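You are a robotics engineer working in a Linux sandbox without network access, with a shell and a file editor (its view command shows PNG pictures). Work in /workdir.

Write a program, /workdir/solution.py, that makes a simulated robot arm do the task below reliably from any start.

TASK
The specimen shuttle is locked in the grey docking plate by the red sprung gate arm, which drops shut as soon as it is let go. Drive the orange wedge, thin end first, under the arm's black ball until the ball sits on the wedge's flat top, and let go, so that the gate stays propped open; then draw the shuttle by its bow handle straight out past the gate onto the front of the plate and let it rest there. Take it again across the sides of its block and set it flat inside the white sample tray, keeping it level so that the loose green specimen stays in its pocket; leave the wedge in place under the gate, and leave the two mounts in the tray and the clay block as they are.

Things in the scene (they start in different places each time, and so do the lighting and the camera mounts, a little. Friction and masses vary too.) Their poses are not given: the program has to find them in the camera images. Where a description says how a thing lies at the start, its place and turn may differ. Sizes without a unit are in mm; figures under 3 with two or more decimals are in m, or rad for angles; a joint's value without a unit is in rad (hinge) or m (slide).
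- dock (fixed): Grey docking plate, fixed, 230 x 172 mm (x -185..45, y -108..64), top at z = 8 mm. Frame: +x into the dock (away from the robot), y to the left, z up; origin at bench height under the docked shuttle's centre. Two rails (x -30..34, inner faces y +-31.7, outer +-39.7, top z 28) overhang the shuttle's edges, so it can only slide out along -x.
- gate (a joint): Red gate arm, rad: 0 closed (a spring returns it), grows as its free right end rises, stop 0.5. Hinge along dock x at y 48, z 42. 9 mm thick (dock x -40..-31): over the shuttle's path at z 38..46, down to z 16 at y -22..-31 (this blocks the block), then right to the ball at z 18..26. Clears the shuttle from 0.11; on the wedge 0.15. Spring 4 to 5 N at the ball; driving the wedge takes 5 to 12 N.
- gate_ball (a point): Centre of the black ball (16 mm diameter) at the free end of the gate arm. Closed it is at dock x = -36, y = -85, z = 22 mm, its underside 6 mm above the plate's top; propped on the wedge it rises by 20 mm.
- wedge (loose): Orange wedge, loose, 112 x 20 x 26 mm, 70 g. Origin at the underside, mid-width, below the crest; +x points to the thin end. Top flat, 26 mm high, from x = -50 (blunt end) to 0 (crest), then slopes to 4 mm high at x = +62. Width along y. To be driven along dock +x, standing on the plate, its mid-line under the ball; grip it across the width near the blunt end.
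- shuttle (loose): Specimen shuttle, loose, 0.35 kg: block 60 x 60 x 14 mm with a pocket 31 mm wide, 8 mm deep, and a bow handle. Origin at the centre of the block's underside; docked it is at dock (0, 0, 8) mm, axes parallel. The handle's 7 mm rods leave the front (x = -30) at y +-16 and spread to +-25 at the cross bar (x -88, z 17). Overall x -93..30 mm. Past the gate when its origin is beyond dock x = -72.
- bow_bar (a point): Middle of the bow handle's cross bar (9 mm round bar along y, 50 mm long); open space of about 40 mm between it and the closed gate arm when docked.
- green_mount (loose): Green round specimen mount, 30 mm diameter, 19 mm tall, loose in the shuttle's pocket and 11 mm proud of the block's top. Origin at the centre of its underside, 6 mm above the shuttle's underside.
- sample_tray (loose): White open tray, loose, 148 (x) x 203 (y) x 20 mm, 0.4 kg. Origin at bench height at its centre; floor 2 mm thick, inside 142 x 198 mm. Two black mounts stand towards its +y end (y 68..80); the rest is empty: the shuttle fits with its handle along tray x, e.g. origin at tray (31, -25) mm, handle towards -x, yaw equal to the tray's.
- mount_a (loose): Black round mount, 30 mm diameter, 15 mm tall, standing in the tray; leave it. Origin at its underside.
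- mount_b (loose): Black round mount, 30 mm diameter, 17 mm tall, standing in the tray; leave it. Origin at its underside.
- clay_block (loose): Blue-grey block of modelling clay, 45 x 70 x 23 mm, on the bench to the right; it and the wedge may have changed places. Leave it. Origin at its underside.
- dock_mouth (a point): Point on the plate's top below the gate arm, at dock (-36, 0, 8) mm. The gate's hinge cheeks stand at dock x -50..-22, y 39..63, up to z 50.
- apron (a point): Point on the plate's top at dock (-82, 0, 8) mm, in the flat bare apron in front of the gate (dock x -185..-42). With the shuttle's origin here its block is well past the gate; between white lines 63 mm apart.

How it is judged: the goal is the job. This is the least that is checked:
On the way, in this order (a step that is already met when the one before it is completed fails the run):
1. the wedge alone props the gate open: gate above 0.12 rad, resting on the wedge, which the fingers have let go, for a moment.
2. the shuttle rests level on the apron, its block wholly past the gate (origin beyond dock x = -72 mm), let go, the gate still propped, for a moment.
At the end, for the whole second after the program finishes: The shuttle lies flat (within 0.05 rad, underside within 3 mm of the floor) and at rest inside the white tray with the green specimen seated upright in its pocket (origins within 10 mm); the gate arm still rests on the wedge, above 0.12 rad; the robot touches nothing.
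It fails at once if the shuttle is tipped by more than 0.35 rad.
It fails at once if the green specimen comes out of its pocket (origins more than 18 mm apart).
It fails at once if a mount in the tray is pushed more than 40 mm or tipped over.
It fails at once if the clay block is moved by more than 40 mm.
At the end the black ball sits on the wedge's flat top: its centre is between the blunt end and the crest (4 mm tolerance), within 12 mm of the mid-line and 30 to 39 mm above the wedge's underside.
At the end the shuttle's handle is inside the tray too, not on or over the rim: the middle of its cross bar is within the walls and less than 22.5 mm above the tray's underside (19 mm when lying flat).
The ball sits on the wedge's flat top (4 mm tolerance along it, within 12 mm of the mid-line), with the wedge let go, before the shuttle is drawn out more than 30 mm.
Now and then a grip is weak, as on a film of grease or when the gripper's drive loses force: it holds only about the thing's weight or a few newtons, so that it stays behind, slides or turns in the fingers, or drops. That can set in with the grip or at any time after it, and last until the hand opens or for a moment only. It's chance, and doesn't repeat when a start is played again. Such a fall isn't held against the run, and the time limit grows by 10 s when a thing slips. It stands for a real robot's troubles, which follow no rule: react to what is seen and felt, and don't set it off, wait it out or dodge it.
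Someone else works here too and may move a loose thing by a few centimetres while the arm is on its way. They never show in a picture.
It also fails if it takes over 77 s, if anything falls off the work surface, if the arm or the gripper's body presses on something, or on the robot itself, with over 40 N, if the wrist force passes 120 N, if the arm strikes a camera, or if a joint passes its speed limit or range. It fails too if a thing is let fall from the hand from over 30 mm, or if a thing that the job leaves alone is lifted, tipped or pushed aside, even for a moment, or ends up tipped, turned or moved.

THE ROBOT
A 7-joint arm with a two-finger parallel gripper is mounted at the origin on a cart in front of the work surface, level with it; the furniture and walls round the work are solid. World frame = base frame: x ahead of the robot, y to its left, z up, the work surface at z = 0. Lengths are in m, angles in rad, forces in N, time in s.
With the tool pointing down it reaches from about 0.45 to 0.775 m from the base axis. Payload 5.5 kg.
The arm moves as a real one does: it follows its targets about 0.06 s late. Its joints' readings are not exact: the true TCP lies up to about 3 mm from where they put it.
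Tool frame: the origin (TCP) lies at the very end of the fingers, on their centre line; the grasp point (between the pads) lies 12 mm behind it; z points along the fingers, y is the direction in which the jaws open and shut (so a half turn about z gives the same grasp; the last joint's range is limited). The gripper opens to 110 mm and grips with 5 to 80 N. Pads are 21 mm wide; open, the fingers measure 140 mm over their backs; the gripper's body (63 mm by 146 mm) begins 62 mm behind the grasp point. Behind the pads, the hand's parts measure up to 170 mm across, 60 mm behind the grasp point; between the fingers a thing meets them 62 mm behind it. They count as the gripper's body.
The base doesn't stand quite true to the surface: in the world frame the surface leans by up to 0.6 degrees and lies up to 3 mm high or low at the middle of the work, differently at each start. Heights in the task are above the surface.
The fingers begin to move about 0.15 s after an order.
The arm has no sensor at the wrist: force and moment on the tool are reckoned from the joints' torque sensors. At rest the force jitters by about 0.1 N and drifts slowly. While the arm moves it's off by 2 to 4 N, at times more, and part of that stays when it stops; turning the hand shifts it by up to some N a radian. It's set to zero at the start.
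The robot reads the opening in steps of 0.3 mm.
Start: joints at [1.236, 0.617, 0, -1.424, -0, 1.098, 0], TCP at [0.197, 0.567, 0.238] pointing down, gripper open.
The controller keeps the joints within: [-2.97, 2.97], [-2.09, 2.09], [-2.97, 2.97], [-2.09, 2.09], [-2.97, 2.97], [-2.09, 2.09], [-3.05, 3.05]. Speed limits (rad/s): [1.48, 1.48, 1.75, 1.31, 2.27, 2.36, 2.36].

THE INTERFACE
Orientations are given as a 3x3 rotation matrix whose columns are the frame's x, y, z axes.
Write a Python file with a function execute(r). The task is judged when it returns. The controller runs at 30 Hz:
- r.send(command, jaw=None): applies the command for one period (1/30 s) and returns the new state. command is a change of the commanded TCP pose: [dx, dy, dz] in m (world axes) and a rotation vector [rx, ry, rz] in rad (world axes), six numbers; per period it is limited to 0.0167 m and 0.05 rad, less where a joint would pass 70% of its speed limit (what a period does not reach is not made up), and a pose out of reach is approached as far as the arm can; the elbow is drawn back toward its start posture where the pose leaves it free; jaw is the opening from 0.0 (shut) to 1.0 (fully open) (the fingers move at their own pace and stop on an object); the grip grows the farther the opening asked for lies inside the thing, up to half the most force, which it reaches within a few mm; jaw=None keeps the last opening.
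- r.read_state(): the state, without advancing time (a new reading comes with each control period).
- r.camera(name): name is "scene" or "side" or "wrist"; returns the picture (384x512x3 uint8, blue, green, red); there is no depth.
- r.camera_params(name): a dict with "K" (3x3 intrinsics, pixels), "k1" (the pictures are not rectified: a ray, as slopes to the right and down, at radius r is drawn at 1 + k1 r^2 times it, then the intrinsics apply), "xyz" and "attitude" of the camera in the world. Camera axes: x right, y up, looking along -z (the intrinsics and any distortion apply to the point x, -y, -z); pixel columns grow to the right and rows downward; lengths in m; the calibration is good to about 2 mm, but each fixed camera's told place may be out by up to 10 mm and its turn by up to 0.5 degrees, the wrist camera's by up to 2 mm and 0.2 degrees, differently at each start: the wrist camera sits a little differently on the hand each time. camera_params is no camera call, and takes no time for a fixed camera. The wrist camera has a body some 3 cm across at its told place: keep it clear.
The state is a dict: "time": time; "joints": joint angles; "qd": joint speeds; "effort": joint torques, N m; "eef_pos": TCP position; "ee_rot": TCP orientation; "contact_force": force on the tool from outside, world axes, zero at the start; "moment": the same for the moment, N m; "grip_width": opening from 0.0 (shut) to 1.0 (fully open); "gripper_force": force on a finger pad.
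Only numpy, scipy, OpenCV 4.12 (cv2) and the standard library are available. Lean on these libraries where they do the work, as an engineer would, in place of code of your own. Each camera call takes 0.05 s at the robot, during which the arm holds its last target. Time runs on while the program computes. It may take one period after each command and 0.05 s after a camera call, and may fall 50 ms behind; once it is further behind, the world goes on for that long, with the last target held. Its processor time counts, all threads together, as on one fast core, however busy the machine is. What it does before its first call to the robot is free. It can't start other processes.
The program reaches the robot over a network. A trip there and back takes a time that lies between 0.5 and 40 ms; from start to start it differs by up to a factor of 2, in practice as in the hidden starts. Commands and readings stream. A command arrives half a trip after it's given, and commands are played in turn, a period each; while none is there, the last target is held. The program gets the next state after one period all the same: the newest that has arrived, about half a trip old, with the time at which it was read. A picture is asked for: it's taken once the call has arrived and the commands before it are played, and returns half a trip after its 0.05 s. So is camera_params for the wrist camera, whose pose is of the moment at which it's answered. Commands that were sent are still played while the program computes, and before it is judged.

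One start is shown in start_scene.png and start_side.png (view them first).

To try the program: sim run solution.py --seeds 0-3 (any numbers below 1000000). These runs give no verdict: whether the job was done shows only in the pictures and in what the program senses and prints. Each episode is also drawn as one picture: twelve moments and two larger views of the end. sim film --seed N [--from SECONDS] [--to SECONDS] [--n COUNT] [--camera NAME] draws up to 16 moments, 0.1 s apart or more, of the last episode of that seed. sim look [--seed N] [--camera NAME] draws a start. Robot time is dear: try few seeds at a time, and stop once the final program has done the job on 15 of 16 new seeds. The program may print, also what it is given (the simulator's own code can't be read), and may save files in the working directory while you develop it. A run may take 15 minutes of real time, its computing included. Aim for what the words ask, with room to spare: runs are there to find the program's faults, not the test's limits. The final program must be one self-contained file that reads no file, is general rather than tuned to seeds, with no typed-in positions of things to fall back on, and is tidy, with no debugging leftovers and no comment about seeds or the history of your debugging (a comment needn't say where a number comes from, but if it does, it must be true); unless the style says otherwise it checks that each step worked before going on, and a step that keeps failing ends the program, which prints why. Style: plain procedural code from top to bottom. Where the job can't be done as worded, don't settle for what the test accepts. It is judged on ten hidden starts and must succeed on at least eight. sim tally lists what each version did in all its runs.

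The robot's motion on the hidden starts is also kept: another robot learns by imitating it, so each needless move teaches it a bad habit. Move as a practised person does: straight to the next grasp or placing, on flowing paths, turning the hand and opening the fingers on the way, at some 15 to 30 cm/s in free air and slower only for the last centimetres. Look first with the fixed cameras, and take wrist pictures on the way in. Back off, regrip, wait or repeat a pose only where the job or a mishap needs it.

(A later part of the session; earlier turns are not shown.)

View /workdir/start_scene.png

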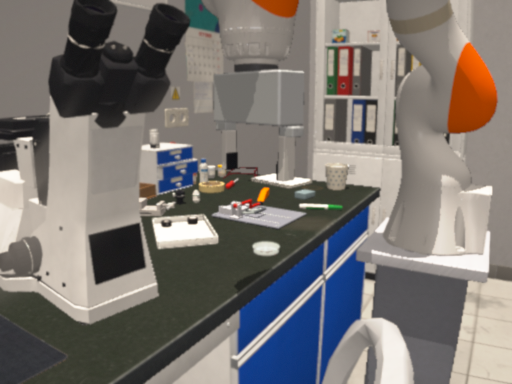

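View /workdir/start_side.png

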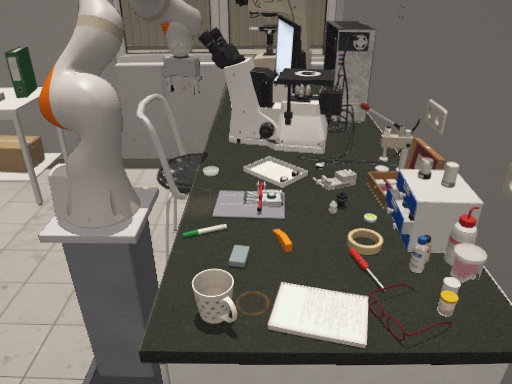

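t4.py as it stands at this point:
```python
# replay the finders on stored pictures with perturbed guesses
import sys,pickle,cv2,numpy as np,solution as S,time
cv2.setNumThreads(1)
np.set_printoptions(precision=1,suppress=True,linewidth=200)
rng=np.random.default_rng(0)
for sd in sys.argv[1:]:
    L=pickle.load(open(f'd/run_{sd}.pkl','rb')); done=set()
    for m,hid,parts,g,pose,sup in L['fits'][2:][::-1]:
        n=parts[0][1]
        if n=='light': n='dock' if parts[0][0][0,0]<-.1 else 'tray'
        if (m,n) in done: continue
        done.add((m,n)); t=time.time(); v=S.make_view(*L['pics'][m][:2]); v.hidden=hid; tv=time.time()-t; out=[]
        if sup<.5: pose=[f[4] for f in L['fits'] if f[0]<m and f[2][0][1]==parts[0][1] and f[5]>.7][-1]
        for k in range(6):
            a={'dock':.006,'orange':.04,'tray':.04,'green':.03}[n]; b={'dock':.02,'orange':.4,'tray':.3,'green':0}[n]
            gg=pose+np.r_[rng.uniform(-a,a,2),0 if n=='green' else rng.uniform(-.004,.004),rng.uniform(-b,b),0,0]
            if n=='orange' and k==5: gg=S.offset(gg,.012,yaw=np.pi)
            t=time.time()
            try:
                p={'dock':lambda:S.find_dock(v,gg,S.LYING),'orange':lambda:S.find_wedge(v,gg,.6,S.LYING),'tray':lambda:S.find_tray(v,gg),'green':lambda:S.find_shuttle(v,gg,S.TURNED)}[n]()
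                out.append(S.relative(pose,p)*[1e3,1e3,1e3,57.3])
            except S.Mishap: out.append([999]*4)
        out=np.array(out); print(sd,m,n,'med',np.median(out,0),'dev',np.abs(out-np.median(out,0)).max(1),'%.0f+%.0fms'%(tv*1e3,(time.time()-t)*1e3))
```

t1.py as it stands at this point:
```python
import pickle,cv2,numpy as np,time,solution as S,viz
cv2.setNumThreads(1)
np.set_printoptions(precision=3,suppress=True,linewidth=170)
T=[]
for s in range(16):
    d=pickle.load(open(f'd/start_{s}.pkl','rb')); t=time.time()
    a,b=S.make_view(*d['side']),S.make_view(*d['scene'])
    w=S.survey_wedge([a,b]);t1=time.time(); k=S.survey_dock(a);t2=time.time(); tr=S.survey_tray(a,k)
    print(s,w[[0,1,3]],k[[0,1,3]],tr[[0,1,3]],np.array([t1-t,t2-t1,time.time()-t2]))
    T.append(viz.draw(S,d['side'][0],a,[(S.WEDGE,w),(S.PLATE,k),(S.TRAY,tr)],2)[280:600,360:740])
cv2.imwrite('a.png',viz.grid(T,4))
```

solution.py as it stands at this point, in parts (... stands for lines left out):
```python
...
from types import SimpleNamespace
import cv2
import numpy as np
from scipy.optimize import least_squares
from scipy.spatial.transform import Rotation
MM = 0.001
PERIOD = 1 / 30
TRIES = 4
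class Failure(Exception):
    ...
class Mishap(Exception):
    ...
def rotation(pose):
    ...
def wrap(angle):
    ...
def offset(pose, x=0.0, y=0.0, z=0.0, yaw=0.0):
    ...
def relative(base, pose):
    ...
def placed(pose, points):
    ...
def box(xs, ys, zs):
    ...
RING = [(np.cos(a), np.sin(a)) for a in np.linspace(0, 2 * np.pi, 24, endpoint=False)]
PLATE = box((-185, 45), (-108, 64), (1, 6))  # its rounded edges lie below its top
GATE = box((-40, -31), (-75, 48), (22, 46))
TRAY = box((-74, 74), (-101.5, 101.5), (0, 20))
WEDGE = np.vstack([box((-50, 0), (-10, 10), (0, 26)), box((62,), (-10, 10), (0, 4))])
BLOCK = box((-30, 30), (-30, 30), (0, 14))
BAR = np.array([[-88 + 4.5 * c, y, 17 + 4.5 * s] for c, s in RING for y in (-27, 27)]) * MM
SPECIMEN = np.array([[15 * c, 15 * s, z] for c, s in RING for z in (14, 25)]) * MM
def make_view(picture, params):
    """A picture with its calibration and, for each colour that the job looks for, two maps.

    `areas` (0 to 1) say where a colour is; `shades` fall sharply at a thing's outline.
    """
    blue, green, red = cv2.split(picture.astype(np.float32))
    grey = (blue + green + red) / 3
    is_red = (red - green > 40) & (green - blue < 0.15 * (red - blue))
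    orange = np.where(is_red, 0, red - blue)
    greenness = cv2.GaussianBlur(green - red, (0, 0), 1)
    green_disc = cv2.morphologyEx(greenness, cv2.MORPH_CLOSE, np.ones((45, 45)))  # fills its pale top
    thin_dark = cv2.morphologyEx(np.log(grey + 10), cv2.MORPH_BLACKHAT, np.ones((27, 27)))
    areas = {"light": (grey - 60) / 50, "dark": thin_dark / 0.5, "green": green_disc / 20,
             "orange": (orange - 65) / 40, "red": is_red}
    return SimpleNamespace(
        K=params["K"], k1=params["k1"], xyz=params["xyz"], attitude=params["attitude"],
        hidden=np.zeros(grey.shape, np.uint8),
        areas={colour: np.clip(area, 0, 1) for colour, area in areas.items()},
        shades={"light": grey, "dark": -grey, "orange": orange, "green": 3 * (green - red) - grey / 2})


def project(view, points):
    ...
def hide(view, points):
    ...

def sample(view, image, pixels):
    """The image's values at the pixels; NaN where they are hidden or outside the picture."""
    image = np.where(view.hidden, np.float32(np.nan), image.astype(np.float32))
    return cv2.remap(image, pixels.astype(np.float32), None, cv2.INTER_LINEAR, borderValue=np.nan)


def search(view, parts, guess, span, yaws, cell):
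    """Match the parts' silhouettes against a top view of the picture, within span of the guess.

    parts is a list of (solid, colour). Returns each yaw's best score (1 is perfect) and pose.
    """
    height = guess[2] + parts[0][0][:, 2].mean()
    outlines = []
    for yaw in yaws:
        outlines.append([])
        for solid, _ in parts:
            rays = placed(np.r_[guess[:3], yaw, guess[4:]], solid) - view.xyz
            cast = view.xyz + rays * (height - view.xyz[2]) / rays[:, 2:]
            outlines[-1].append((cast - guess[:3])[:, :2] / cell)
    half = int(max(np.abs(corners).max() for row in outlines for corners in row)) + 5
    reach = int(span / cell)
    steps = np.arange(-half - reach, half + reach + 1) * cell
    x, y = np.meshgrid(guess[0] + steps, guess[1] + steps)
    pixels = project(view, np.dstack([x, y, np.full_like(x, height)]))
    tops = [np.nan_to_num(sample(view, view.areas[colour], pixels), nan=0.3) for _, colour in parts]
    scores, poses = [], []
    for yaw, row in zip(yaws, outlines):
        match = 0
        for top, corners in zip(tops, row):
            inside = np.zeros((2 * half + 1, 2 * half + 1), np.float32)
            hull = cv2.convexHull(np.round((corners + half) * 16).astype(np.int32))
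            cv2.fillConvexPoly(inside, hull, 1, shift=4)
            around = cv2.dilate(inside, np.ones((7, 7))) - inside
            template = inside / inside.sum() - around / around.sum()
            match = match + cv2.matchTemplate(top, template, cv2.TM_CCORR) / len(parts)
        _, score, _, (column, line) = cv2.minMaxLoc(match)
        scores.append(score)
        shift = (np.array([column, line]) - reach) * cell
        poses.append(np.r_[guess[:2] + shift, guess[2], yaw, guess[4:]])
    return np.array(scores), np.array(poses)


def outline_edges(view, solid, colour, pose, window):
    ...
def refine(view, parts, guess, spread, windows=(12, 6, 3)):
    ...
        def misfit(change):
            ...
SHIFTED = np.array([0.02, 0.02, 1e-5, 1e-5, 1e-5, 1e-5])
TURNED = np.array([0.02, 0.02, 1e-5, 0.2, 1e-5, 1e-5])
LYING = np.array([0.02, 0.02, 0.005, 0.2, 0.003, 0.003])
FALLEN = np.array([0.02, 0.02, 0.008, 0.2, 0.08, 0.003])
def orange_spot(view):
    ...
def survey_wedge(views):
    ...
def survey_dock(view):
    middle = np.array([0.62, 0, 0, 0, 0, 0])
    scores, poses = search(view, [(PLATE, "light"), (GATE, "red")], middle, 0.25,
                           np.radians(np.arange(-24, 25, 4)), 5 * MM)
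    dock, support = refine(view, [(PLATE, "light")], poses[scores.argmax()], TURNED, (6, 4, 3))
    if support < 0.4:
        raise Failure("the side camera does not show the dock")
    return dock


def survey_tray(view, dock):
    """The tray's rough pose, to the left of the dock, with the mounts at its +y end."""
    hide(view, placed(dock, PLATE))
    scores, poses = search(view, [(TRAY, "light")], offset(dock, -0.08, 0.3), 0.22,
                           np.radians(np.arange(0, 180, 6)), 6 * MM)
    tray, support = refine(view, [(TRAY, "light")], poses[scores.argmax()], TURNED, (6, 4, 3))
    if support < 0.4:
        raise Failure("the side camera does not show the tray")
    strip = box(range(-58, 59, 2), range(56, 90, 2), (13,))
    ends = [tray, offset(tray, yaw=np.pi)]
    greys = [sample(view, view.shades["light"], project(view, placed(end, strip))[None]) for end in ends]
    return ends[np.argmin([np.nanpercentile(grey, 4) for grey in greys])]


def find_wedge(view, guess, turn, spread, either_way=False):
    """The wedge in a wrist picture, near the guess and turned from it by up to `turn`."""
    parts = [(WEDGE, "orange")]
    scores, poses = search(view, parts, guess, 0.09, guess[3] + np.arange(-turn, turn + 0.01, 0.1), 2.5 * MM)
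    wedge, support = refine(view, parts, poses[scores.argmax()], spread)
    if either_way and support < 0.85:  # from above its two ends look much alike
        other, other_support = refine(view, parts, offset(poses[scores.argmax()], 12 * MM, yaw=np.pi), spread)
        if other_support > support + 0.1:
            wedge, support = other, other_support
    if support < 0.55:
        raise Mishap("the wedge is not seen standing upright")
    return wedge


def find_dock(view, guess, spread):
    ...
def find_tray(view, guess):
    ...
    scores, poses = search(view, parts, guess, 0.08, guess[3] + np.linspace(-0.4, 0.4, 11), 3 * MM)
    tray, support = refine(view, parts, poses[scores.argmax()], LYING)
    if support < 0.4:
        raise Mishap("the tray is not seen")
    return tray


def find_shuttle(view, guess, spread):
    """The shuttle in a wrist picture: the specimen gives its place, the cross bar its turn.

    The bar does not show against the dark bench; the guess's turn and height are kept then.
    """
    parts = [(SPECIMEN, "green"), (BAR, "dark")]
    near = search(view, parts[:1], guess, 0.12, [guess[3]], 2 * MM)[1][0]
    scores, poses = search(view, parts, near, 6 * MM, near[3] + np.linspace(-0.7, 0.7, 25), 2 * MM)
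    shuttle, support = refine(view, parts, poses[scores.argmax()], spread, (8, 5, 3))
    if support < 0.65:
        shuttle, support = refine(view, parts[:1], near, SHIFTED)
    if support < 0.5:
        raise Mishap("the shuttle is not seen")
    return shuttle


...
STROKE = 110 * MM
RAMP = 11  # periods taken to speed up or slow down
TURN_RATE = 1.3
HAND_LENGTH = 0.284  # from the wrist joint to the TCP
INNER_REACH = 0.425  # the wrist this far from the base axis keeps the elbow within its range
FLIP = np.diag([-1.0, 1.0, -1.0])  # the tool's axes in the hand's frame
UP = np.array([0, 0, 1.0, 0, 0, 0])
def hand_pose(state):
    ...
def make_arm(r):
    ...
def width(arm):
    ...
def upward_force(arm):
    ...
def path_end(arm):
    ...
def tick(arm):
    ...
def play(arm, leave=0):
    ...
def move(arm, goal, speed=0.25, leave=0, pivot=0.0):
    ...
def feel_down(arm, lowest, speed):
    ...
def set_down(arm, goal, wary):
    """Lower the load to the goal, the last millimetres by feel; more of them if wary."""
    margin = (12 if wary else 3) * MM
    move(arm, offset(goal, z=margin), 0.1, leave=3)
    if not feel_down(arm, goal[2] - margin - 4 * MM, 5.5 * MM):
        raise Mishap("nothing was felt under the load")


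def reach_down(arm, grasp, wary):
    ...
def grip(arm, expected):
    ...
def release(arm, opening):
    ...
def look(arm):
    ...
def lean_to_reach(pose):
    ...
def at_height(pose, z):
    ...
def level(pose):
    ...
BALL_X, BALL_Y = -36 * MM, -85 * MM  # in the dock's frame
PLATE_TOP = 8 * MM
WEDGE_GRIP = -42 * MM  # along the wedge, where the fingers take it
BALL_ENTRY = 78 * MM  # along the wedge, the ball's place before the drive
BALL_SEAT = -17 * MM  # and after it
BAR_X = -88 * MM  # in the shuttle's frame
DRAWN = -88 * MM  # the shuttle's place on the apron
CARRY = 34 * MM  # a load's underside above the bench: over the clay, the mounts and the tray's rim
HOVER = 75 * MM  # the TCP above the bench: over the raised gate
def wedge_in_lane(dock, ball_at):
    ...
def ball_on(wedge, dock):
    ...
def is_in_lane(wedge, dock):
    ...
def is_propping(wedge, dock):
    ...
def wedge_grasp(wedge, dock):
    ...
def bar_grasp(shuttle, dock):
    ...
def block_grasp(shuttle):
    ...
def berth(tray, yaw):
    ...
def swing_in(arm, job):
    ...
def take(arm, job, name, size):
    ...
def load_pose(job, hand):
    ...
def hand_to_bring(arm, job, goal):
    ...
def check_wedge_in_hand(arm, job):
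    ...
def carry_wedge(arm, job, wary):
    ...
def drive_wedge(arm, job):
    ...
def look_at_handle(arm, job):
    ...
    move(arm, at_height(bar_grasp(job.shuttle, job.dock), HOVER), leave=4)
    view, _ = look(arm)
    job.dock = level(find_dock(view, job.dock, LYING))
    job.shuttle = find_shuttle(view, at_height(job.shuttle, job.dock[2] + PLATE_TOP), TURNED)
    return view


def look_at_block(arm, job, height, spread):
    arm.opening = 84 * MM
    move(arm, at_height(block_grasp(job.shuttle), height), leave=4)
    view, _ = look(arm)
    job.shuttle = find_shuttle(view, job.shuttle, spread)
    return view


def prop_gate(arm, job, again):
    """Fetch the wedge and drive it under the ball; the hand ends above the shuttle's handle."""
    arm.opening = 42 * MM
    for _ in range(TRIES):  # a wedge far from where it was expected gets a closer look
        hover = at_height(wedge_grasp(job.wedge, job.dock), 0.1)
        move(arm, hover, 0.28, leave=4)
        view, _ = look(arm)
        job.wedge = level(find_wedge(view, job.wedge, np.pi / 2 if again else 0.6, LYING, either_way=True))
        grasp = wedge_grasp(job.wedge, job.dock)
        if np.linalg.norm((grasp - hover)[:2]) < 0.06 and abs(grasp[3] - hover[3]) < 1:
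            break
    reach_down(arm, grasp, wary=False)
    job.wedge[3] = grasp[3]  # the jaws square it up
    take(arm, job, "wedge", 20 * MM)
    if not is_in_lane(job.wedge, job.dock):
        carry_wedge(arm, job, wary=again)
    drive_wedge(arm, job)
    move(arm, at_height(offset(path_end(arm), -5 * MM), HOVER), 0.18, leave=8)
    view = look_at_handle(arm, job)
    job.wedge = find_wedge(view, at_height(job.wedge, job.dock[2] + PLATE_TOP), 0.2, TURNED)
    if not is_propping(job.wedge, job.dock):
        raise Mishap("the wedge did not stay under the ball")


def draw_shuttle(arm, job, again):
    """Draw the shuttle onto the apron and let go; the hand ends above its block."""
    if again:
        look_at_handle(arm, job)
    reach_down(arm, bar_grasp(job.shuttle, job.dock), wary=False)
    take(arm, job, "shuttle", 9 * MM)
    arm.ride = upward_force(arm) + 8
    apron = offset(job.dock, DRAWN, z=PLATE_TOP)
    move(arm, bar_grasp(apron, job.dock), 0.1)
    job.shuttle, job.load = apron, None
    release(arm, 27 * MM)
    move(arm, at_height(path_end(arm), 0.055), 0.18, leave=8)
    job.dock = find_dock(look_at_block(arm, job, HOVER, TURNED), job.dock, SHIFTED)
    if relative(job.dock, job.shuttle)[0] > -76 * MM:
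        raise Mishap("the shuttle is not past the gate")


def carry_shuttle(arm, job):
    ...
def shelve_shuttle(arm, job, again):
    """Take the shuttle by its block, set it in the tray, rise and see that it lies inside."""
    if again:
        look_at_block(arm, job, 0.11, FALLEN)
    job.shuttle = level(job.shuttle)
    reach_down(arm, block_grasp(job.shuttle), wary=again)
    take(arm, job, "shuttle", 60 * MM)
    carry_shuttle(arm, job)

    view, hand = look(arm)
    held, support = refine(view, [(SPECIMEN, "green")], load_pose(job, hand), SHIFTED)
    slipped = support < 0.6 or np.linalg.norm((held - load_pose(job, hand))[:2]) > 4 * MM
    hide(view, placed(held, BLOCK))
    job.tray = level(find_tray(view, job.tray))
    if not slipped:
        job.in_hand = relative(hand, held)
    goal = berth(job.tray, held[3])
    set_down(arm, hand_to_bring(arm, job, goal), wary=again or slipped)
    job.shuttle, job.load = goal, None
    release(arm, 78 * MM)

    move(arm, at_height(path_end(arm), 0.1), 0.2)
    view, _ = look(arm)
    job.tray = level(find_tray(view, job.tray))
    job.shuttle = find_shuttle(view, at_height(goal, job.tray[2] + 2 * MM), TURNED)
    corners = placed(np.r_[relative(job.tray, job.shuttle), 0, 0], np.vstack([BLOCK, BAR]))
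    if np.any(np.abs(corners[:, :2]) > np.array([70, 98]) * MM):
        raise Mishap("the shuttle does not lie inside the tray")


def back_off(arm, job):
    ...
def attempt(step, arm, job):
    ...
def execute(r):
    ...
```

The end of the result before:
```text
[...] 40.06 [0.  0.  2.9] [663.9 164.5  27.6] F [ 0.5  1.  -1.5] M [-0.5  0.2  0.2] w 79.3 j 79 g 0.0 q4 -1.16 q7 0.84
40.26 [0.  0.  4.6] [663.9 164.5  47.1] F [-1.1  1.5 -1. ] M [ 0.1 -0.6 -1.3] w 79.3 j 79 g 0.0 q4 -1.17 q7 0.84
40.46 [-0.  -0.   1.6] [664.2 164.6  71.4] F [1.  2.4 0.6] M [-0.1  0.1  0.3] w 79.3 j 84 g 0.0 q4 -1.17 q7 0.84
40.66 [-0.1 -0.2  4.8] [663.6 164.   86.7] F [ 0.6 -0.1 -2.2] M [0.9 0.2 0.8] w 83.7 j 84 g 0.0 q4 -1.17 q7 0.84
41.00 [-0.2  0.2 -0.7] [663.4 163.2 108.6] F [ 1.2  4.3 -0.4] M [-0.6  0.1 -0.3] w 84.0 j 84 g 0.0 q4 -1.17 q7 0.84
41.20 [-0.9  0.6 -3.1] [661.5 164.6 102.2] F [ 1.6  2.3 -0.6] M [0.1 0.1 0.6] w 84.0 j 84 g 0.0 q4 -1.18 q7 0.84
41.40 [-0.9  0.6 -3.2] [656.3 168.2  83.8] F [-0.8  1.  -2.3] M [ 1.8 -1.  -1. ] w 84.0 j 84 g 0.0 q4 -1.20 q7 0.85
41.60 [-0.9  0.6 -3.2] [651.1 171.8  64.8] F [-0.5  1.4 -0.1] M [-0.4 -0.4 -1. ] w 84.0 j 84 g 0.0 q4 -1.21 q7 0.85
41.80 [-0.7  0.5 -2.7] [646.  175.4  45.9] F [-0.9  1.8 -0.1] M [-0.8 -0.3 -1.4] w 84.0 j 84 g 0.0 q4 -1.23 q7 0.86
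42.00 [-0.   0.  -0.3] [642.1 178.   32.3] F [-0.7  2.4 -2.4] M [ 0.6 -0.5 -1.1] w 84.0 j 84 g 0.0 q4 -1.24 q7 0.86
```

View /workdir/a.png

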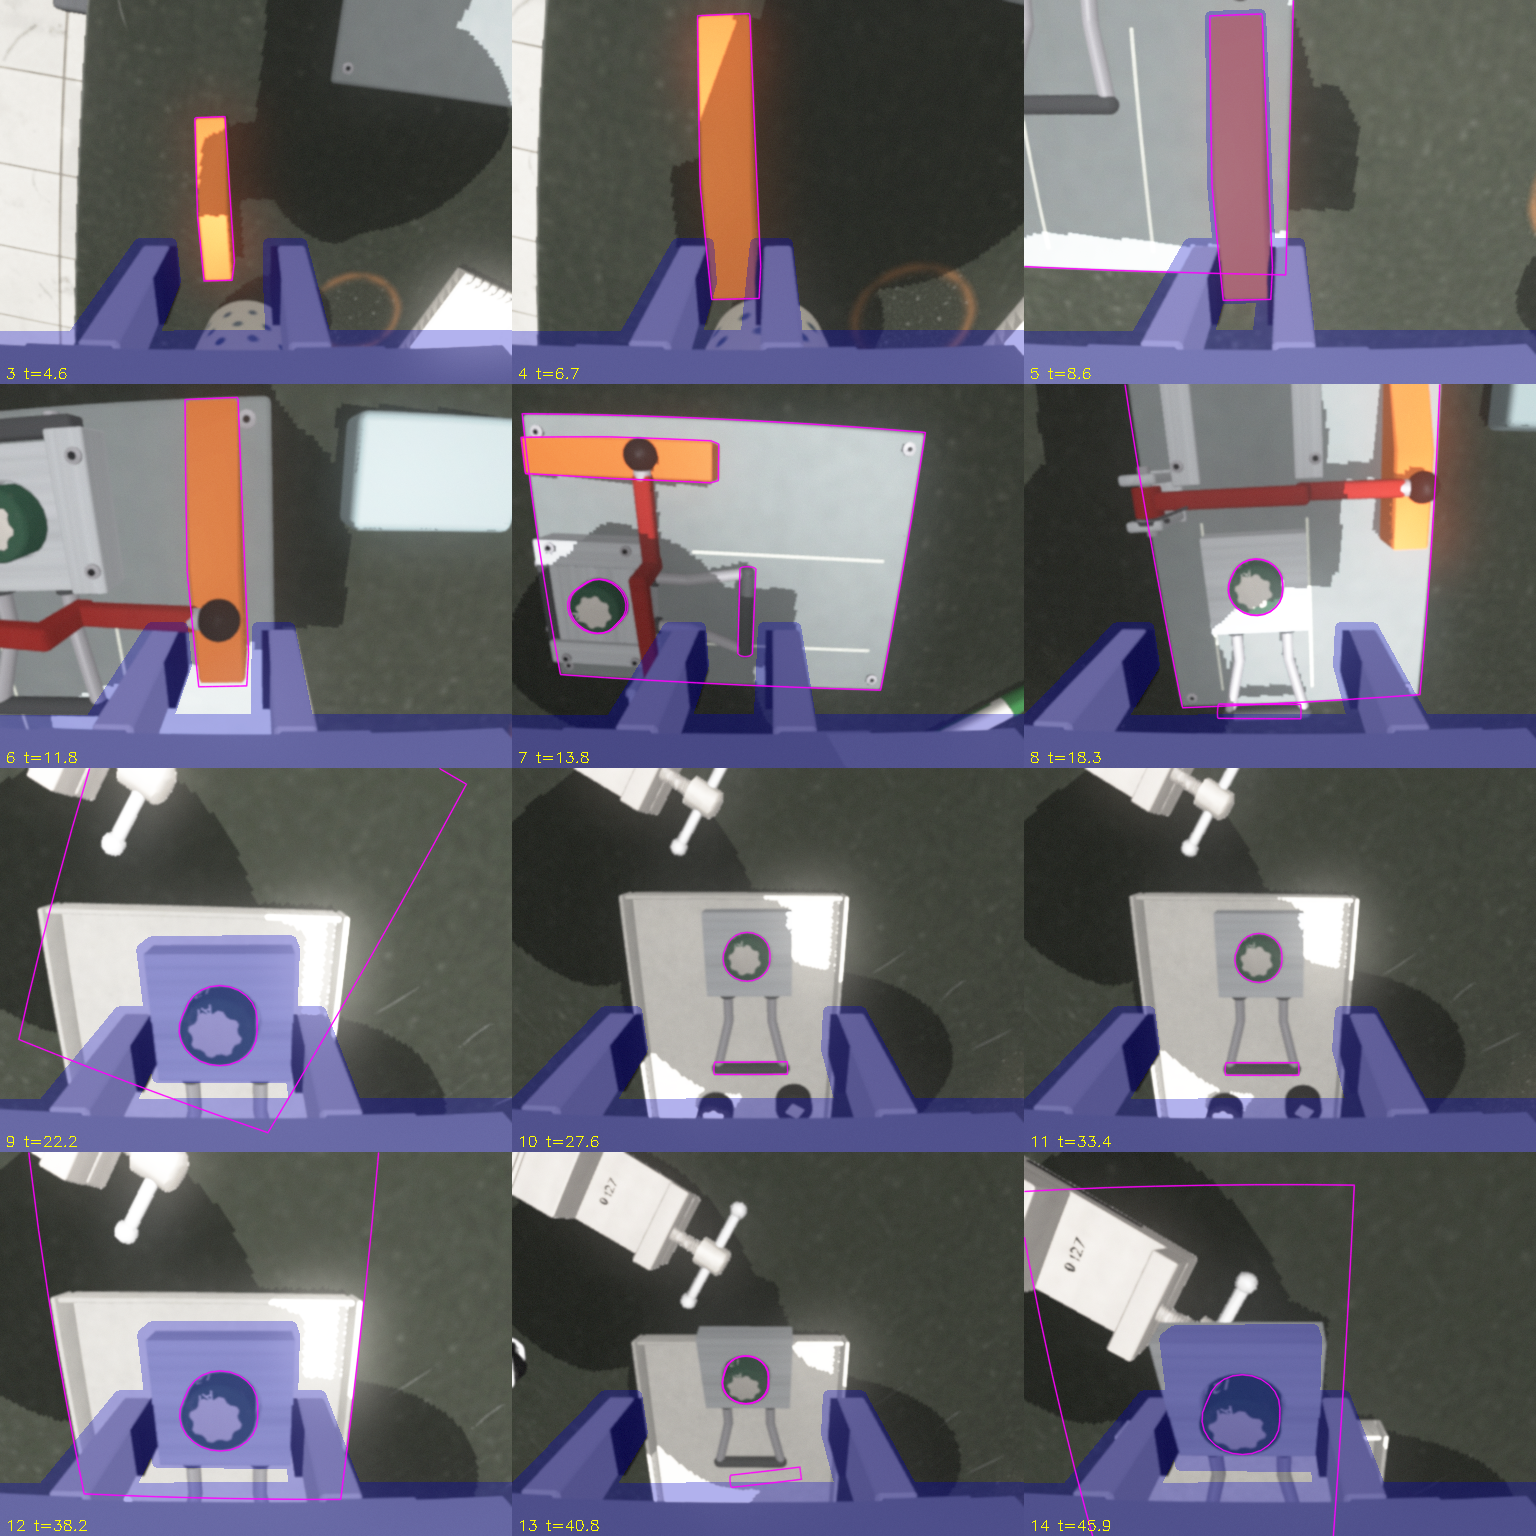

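```bash
cd /workdir; python3 - <<'E'
s=open('solution.py').read()
def rep(a,b):
    global s
    assert s.count(a)==1,(s.count(a),a); s=s.replace(a,b)
def between(a,b,new):
    global s
    i=s.index(a); j=s.index(b,i); s=s[:i]+new+s[j:]
rep('''    tops = [np.nan_to_num(sample(view, view.areas[colour], pixels), nan=0.3) for _, colour in parts]
''','''    tops = [local_contrast(sample(view, view.areas[colour], pixels)) for _, colour in parts]
    band = np.ones((7, 7))
''')
rep('''            around = cv2.dilate(inside, np.ones((7, 7))) - inside
            template = inside / inside.sum() - around / around.sum()
''','''            inner, outer = inside - cv2.erode(inside, band), cv2.dilate(inside, band) - inside
            template = inner / inner.sum() - outer / outer.sum()
''')
rep('''def search(''','''def local_contrast(image):
    """The image less its local mean; zero where it is unknown."""
    known = cv2.blur(np.isfinite(image).astype(np.float32), (15, 15))
    return np.nan_to_num(image - cv2.blur(np.nan_to_num(image), (15, 15)) / np.maximum(known, 1e-3))


def search(''')
rep("best score (1 is perfect) and pose","best score (at most 1) and pose")
rep('"light": (grey - 60) / 50, "dark": thin_dark / 0.5','"light": (brightness - np.log(60)) / 1.2, "dark": thin_dark / 0.5')
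rep("    thin_dark = cv2.morphologyEx(np.log(grey + 10),","    brightness = np.log(grey + 10)\n    thin_dark = cv2.morphologyEx(brightness,")
rep('shades={"light": grey, "dark": -grey, "orange": orange, "green": 3 * (green - red) - grey / 2})','shades={"light": 80 * brightness, "dark": -150 * brightness, "orange": orange,\n                "green": 3 * (green - red) - grey / 2})')
rep('''    if support < 0.4:
        raise Mishap("the tray is not seen")''','''    if support < 0.55:
        raise Mishap("the tray is not seen")''')
between("def find_shuttle","# ------",'''def find_shuttle(view, guess, spread, rises=(0,)):
    """The shuttle in a wrist picture: the specimen gives its place, the cross bar its turn.

    It is tried at each of the rises above the guess. The bar does not show against the dark
    bench; the guess's turn and height are kept then.
    """
    parts = [(SPECIMEN, "green"), (BAR, "dark")]
    places = [search(view, parts[:1], offset(guess, z=rise), 0.12, [guess[3]], 2 * MM)[1][0] for rise in rises]
    fits = []
    for place in places:
        scores, poses = search(view, parts, place, 6 * MM, place[3] + np.linspace(-0.7, 0.7, 25), 2 * MM)
        fits.append(refine(view, parts, poses[scores.argmax()], spread, (8, 5, 3)))
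    shuttle, support = max(fits, key=lambda fit: fit[1])
    if support < 0.6:
        shuttle, support = refine(view, parts[:1], places[0], SHIFTED)
    if support < 0.5:
        raise Mishap("the shuttle is not seen")
    return shuttle


''')
between("def look_at_block","def prop_gate",'''def look_at_block(arm, job, height):
    arm.opening = 84 * MM
    move(arm, at_height(block_grasp(job.shuttle), height), leave=4)
    return look(arm)[0]


''')
rep('''    job.dock = find_dock(look_at_block(arm, job, HOVER, TURNED), job.dock, SHIFTED)
''','''    job.shuttle = find_shuttle(look_at_block(arm, job, HOVER), apron, TURNED)
''')
rep('''        look_at_block(arm, job, 0.11, FALLEN)
    job.shuttle = level(job.shuttle)
''','''        view = look_at_block(arm, job, 0.11)
        job.shuttle = level(find_shuttle(view, job.shuttle, FALLEN, (0, 9 * MM, 18 * MM)))
''')
rep('''    margin = (12 if wary else 3) * MM
''','''    margin = (12 if wary else 3) * MM
    if np.linalg.norm((goal - path_end(arm))[:2]) > 8 * MM:
        move(arm, at_height(goal, path_end(arm)[2]), 0.15, leave=RAMP - 3)
''')
open('solution.py','w').write(s)
E
python3 t1.py; sed -i 's/if sup<.5:/if sup<.6 and n=="tray": pose=[f[4] for f in L["fits"] if f[0]==0][1]+[0,0.008,0,0,0,0]\n        elif sup<.5:/; s/print(sd,m,n,/\n        if np.abs(out-np.median(out,0)).max()>1 or np.abs(np.median(out,0)).max()>1 or n=="tray": print(sd,m,n,/; s/S.find_wedge(v,gg,.6,S.LYING)/S.find_wedge(v,gg,.6,S.LYING,True)/' t4.py; python3 t4.py 0 4 8 14 11 1 2 3 7
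python3 - <<'E'
import pickle,numpy as np,solution as S
for sd,t in ((2,3.6),(3,2.9),(8,3.4)):
    L=pickle.load(open(f'd/run_{sd}.pkl','rb')); w=[f for f in L['fits'] if f[2][0][1]=='orange'][0]
    s=min((x[2] for x in L['log']),key=lambda s:abs(s['time']-t)); print(sd,s['eef_pos']-w[4][:3],np.linalg.norm(s['eef_pos']-w[4][:3]),'look at',L['pics'][w[0]][2])
for s in range(16):
    d=pickle.load(open(f'd/start_{s}.pkl','rb')); o=[]
    for c in ('side','scene'):
        v=S.make_view(*d[c]); p=S.orange_spot(v)
        o.append(None if p is None else round(S.search(v,[(S.WEDGE,'orange')],p,.04,np.radians(np.arange(0,360,6)),.0025)[0].max(),2))
    print(s,o,end='; ')
E
```

```text
0 [ 0.559 -0.212  5.969] [ 0.663 -0.053 -0.117] [0.612 0.214 2.789] [0.098 0.02  0.018]
1 [ 0.528 -0.251  4.817] [ 0.66  -0.039  0.098] [0.598 0.256 0.278] [0.093 0.019 0.018]
2 [ 0.671 -0.195  0.314] [ 0.679  0.042 -0.086] [ 0.576  0.28  -0.047] [0.089 0.019 0.018]
3 [ 0.491 -0.239  2.618] [0.632 0.005 0.03 ] [0.517 0.322 5.289] [0.091 0.02  0.018]
4 [ 0.429 -0.379  4.294] [ 0.662 -0.013 -0.1  ] [0.519 0.25  2.94 ] [0.09  0.019 0.017]
5 [ 0.512 -0.2    5.864] [ 0.604  0.061 -0.044] [0.515 0.25  1.524] [0.091 0.019 0.018]
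6 [ 0.513 -0.202  2.409] [ 0.653 -0.007 -0.028] [0.539 0.307 0.761] [0.091 0.019 0.018]
7 [ 0.526 -0.283  2.304] [ 0.629  0.06  -0.053] [0.515 0.322 0.605] [0.091 0.019 0.017]
8 [ 0.49  -0.191  4.084] [0.558 0.047 0.071] [0.492 0.248 0.127] [0.089 0.019 0.017]
9 [ 0.625 -0.231  5.236] [0.591 0.031 0.07 ] [0.606 0.238 1.484] [0.09  0.019 0.018]
10 [ 0.513 -0.285  4.503] [ 0.651  0.01  -0.088] [0.537 0.278 0.457] [0.092 0.019 0.018]
11 [ 0.422 -0.298  2.827] [ 0.693 -0.112 -0.096] [0.55  0.245 3.068] [0.093 0.019 0.017]
12 [ 0.54  -0.199  2.618] [ 0.649  0.052 -0.059] [0.588 0.328 5.646] [0.091 0.019 0.017]
13 [ 0.607 -0.243  6.074] [ 0.586  0.056 -0.062] [0.599 0.325 2.808] [0.09  0.018 0.017]
14 [ 0.369 -0.314  5.027] [ 0.607 -0.14   0.105] [0.584 0.207 0.985] [0.094 0.019 0.017]
15 [ 0.429 -0.165  4.294] [ 0.633  0.096 -0.109] [0.476 0.373 0.015] [0.09  0.019 0.018]
0 10 tray med [-0.4 -0.   0.5 -0.1] dev [0.1 0.  0.  0.  0.  0. ] 6+18ms
0 9 tray med [-0.2 -0.   0.4  0. ] dev [0. 0. 0. 0. 0. 0.] 4+19ms
0 8 dock med [ 0.2 -0.   2.6 -0. ] dev [0.  0.  5.  0.  0.  0.1] 4+7ms
0 7 dock med [-0.  -0.3  3.1 -0. ] dev [0.  0.1 0.1 0.  0.  0. ] 4+8ms
0 6 orange med [-0.   0.  -0.1 -0. ] dev [0.  0.  0.  0.  0.  3.6] 4+27ms
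0 5 dock med [-1.7 -0.1 -0.2  0. ] dev [3.5 3.1 0.2 1.8 3.2 0.2] 4+7ms
0 5 orange med [-0.  0. -0. -0.] dev [0. 0. 0. 0. 0. 4.] 4+26ms
0 4 orange med [-0.  0. -0. -0.] dev [0.  0.  0.  0.  0.  1.3] 4+25ms
0 2 dock med [ 0.   0.1  2.6 -0. ] dev [0.2 0.2 0.4 0.2 0.5 0.2] 4+7ms
4 10 tray med [-0.2 -0.1 -0.4 -0.1] dev [0. 0. 0. 0. 0. 0.] 4+19ms
4 9 tray med [-1.3 -0.4  0.6 -0.7] dev [0. 0. 0. 0. 0. 0.] 6+19ms
4 8 dock med [ 0.3 -1.  -0.7 -0.6] dev [0.  0.  0.1 0.  0.1 0.1] 6+8ms
4 7 orange med [-0.1  0.   0.3  0. ] dev [0.  0.  0.  0.1 0.  9.8] 6+23ms
4 6 orange med [-0.   0.  -0.1 -0. ] dev [0.  0.  0.  0.  0.  6.8] 4+30ms
4 5 dock med [-0.3 -0.5 -0.1 -0.2] dev [1.5 1.9 2.2 0.5 0.5 1.9] 6+6ms
4 5 orange med [-0.  0. -0. -0.] dev [0.  0.  0.  2.7 0.  3.5] 4+27ms
4 3 orange med [-0.   0.   0.5  0. ] dev [1.1 1.1 1.3 1.4 1.7 1.6] 4+23ms
4 2 dock med [-0.4  0.1  0.9  0.1] dev [0.1 1.5 0.2 0.1 0.5 1.7] 6+10ms
8 11 tray med [-0.5  0.4 -2.2 -0.1] dev [0. 0. 0. 0. 0. 0.] 4+19ms
8 10 tray med [ 1.3  0.5  1.1 -0.6] dev [2.3 4.1 3.7 0.9 0.9 3.2] 4+19ms
8 8 orange med [-0.1  0.   0.6  0. ] dev [6.7 0.3 0.3 1.  0.8 0.3] 4+22ms
8 7 orange med [ 0.4 -0.1  0.6 -0. ] dev [0.6 0.5 0.6 0.5 0.7 3.8] 4+46ms
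8 5 dock med [-0.1 -0.2  0.3  0. ] dev [0.6 0.5 0.5 2.  1.8 1.1] 4+6ms
8 5 orange med [ 0.1 -0.   0.2 -0. ] dev [0.3 0.3 0.6 0.3 0.6 1.2] 4+27ms
8 4 orange med [ 0.3 -0.   0.2 -0. ] dev [0.2 0.3 0.1 0.2 0.5 1. ] 4+30ms
14 14 tray med [999. 999. 999. 999.] dev [0. 0. 0. 0. 0. 0.] 5+21ms
14 12 tray med [ 6.5 -1.8 -0.9 -0.7] dev [0.  0.  0.  0.  0.1 0. ] 4+20ms
14 9 tray med [ 5.2 -1.9 -0.8 -0.6] dev [0.  0.  0.  0.  0.  0.1] 4+19ms
14 8 dock med [-0.5 -1.  -0.7 -0.6] dev [0.1 0.1 0.  0.  0.  0.1] 4+7ms
14 6 orange med [ 0.1  0.3 -2.3 -0.1] dev [0.  0.  0.  0.  0.  4.4] 5+30ms
14 5 dock med [0.6 0.1 1.3 0.1] dev [1.3 0.7 1.  0.7 2.7 2.3] 4+7ms
14 5 orange med [-0.  0. -0. -0.] dev [0.  0.  0.  0.  0.  3.4] 5+28ms
14 4 orange med [-0.  0. -0. -0.] dev [0.  0.  0.  0.  0.  4.2] 4+26ms
14 3 orange med [ 0.  -0.   0.1 -0. ] dev [0.1 0.2 0.1 0.1 0.1 4.6] 5+28ms
11 15 tray med [-0.   0.  -0.1  0. ] dev [0. 0. 0. 0. 0. 0.] 4+20ms
11 14 tray med [-0.4  0.   0.6  0. ] dev [0. 0. 0. 0. 0. 0.] 6+22ms
11 12 orange med [-0.1 -0.   0.3  0. ] dev [0.1 0.  0.  0.  0.  7.7] 6+25ms
11 11 orange med [-0.  -0.  -0.1  0. ] dev [0.  0.  0.  0.  0.  4.9] 4+33ms
11 9 dock med [ 1.2  2.3 -2.2 -0.4] dev [0.7 0.7 2.8 0.8 0.9 2.8] 4+10ms
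11 8 orange med [-0.  -0.  -0.1  0. ] dev [0.  0.  0.  0.  0.  8.5] 6+28ms
11 7 orange med [513.6 500.3 501.2 499.7] dev [499.3 499.3 677.1 499.3 511.6 677.1] 4+24ms
11 5 orange med [ 0.  0.  0. -0.] dev [0.  0.  0.  0.  0.  1.7] 6+27ms
11 4 orange med [ 0.  -0.   0.1  0. ] dev [2.6 0.  0.  0.  0.  0. ] 4+30ms
1 10 tray med [ 0.2  0.1 -0.2 -0.1] dev [0.  0.  0.  0.1 0.  0. ] 4+18ms
1 9 tray med [ 1.8 -0.5 -1.5 -0. ] dev [2.9 2.3 0.6 1.9 2.3 0.6] 5+18ms
1 8 dock med [ 0.3 -1.1 -0.9 -0.6] dev [0.1 0.  0.  0.  0.  0.1] 4+8ms
1 7 orange med [ 0.2 -0.  -0.6 -0. ] dev [ 0.   0.1 10.5 10.4  0.   0. ] 4+24ms
1 6 orange med [-1.7  0.5 -2.9 -0. ] dev [0.  0.  0.  0.  0.  3.2] 4+32ms
1 5 dock med [ 0.5 -0.5  1.3 -0.2] dev [0.2 1.2 4.4 0.4 0.2 3. ] 4+6ms
1 5 orange med [-0.   0.  -0.1 -0. ] dev [0.  0.  0.  1.6 0.  2.4] 4+26ms
1 4 orange med [-0.  0. -0. -0.] dev [2.9 0.  0.  0.  0.  2.1] 4+26ms
1 2 dock med [ 0.1  0.3 -2.2  0.1] dev [0.  0.2 0.3 0.  0.2 0. ] 4+8ms
2 10 tray med [ 0.2  0.1 -1.  -0.1] dev [0. 0. 0. 0. 0. 0.] 4+18ms
2 9 tray med [ 2.9 -0.2  0.5  0. ] dev [0.  0.  0.  1.4 0.  0. ] 4+21ms
2 6 orange med [-0.1  0.1 -0.7 -0.1] dev [0.  0.  0.  0.  0.  4.5] 4+26ms
2 5 dock med [-1.3 -0.2 -1.4  0. ] dev [4.6 0.2 1.8 4.5 0.2 2.5] 4+6ms
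2 5 orange med [-0.  0. -0. -0.] dev [0.  0.  0.  0.  0.  3.2] 4+25ms
3 10 tray med [ 0.1  0.2  0.9 -0. ] dev [0.  0.  0.1 0.1 0.  0.2] 4+18ms
3 9 tray med [  0.1 -20.3   0.5   0. ] dev [0.  0.  0.1 0.  0.  0. ] 4+18ms
3 7 orange med [-0.9  0.1  2.1 -0. ] dev [0.  0.  0.1 0.  0.  0. ] 4+22ms
3 6 orange med [ 0.1 -0.   0.6 -0. ] dev [0.  0.  0.3 0.  0.  2.5] 4+26ms
3 5 dock med [0.5 0.4 1.2 0.4] dev [0.9 0.6 3.7 2.7 1.2 0.6] 4+7ms
3 5 orange med [ 0. -0.  0.  0.] dev [0.  0.  0.  0.  0.  1.7] 4+27ms
3 2 dock med [-0.5  0.6  1.7  0.1] dev [0.2 0.6 0.1 0.1 0.1 0.2] 4+8ms
7 10 tray med [ 0.   0.  -0.2 -0. ] dev [0. 0. 0. 0. 0. 0.] 4+20ms
7 9 tray med [ 0.4 -0.   0.4 -0. ] dev [0. 0. 0. 0. 0. 0.] 4+21ms
7 8 dock med [-0.1 -1.1 -0.1 -0.6] dev [0.  0.  0.  0.  0.  0.1] 4+8ms
7 6 orange med [-0.1  0.1 -0.4 -0.1] dev [0.  0.  0.  0.  0.  6.5] 4+33ms
7 5 dock med [-0.5  0.3 -0.2  0.4] dev [1.3 1.3 1.7 2.1 3.7 2.8] 4+6ms
7 5 orange med [-0.  0. -0. -0.] dev [0.  0.  0.  0.  0.  2.3] 4+26ms
7 4 orange med [-0.  0. -0. -0.] dev [0.  0.  0.  0.  0.  2.7] 4+27ms
7 2 dock med [-0.5  1.1  3.4  0. ] dev [0.3 0.2 0.1 0.2 0.1 0.1] 3+8ms
2 [-0.11616146  0.10964803  0.13481249] 0.2090229260314368 look at 4.1583
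3 [0.01486951 0.22414456 0.17357071] 0.28388144930028303 look at 4.1917
8 [0.00117989 0.12012306 0.13493219] 0.18065890110645516 look at 3.8833
0 [np.float64(0.5), np.float64(0.36)]; 1 [np.float64(0.58), np.float64(0.48)]; 2 [np.float64(0.53), np.float64(0.35)]; 3 [np.float64(0.43), np.float64(0.43)]; 4 [np.float64(0.22), np.float64(0.37)]; 5 [np.float64(0.48), np.float64(0.38)]; 6 [np.float64(0.48), np.float64(0.44)]; 7 [np.float64(0.48), np.float64(0.42)]; 8 [np.float64(0.49), np.float64(0.29)]; 9 [np.float64(0.39), np.float64(0.54)]; 10 [np.float64(0.5), np.float64(0.38)]; 11 [np.float64(0.44), np.float64(0.37)]; 12 [np.float64(0.48), np.float64(0.41)]; 13 [np.float64(0.51), np.float64(0.36)]; 14 [np.float64(0.17), np.float64(0.48)]; 15 [np.float64(0.48), np.float64(0.36)];
```

```bash
cd /workdir; python3 - <<'E'
s=open('solution.py').read()
def rep(a,b):
    global s
    assert s.count(a)==1,(s.count(a),a); s=s.replace(a,b)
rep('''def local_contrast(image):
    """The image less its local mean; zero where it is unknown."""
    known = cv2.blur(np.isfinite(image).astype(np.float32), (15, 15))
    return np.nan_to_num(image - cv2.blur(np.nan_to_num(image), (15, 15)) / np.maximum(known, 1e-3))
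''','''def top_view(view, colour, pixels):
    """The colour's map at the pixels, with a neutral value where it is unknown.

    Lightness changes with shade and exposure, so it counts only against its surroundings.
    """
    top = sample(view, view.areas[colour], pixels)
    if colour != "light":
        return np.nan_to_num(top, nan=0.3)
    known = cv2.blur(np.isfinite(top).astype(np.float32), (15, 15))
    return np.nan_to_num(top - cv2.blur(np.nan_to_num(top), (15, 15)) / np.maximum(known, 1e-3))
''')
rep("local_contrast(sample(view, view.areas[colour], pixels))","top_view(view, colour, pixels)")
open('solution.py','w').write(s)
E
python3 t1.py | cut -c1-28 | paste - - - -
cat > t6.py <<'E'
import sys,pickle,cv2,numpy as np,solution as S,viz
np.set_printoptions(precision=2,suppress=True,linewidth=200)
for s in range(16):
    d=pickle.load(open(f'd/start_{s}.pkl','rb')); o=[]
    w=S.survey_wedge([S.make_view(*d[c]) for c in ('side','scene')]); k=int(round(np.degrees(w[3])/6))
    for c in ('side','scene'):
        v=S.make_view(*d[c]); p=S.orange_spot(v)
        sc=S.search(v,[(S.WEDGE,'orange')],p,.04,np.radians(np.arange(0,360,6)),.0025)[0]; o+=[sc[k],np.roll(sc,-k)[27:34].max()]
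    print(s,np.array(o))
T=[]
for sd in (0,4,8,14,11,1,2,3,7):
    L=pickle.load(open(f'd/run_{sd}.pkl','rb'))
    m,hid,parts,g,pose,sup=[f for f in L['fits'][2:] if f[2][0][0].shape==(8,3) and f[2][0][0][0,0]>-.1][0]
    if sd==14: pose=L['fits'][1][4]
    v=S.make_view(*L['pics'][m][:2]); v.hidden=hid; p=S.find_tray(v,pose); print(sd,round(sup,2),S.refine(v,parts,p,S.LYING)[1],(p-pose)[:3]*1e3)
    T.append(viz.draw(S,L['pics'][m][0],v,[(S.TRAY,p)]))
cv2.imwrite('a.png',viz.grid(T,3))
E
python3 t6.py
```

View /workdir/a.png

```text
0 [ 0.559 -0.212  5.969] [ 0	1 [ 0.528 -0.251  4.817] [ 0	2 [ 0.671 -0.195  0.314] [ 0	3 [ 0.492 -0.25   2.513] [0.
4 [ 0.429 -0.379  4.294] [ 0	5 [ 0.512 -0.2    5.864] [ 0	6 [ 0.513 -0.202  2.409] [ 0	7 [ 0.526 -0.283  2.304] [ 0
8 [ 0.49  -0.191  4.084] [0.	9 [ 0.625 -0.231  5.236] [0.	10 [ 0.513 -0.285  4.503] [ 	11 [ 0.422 -0.298  2.827] [ 
12 [ 0.54  -0.199  2.618] [ 	13 [ 0.607 -0.243  6.074] [ 	14 [ 0.371 -0.322  1.78 ] [ 	15 [ 0.429 -0.165  4.294] [ 
0 [0.77 0.47 0.59 0.28]
1 [0.79 0.75 0.68 0.45]
2 [0.79 0.45 0.6  0.29]
3 [0.71 0.49 0.7  0.44]
4 [0.25 0.32 0.64 0.3 ]
5 [0.76 0.49 0.65 0.33]
6 [0.77 0.51 0.74 0.54]
7 [0.76 0.5  0.71 0.57]
8 [0.77 0.57 0.56 0.33]
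9 [0.55 0.49 0.8  0.67]
10 [0.71 0.62 0.64 0.33]
11 [0.68 0.46 0.66 0.38]
12 [0.74 0.48 0.71 0.44]
13 [0.77 0.47 0.61 0.26]
14 [0.21 0.16 0.71 0.71]
15 [0.74 0.57 0.59 0.26]
0 1.0 0.9770237761009709 [ 0.23 -0.07  0.44]
4 0.69 0.9749186344035798 [1.38 0.11 0.59]
8 0.91 0.9761801632479171 [1.16 0.31 0.06]
14 0.0 0.9663027273875058 [ 4.51 11.3  -0.85]
11 1.0 0.9890894393106943 [ 0.35 -0.07  0.6 ]
1 0.94 0.9496398190643619 [ 1.89  0.14 -1.2 ]
2 0.95 0.9867955847704423 [ 2.83 -0.36  0.47]
3 1.0 0.8948789037824487 [-17.08 -10.95   0.46]
7 0.96 0.9870151574814348 [0.31 0.16 0.43]
```

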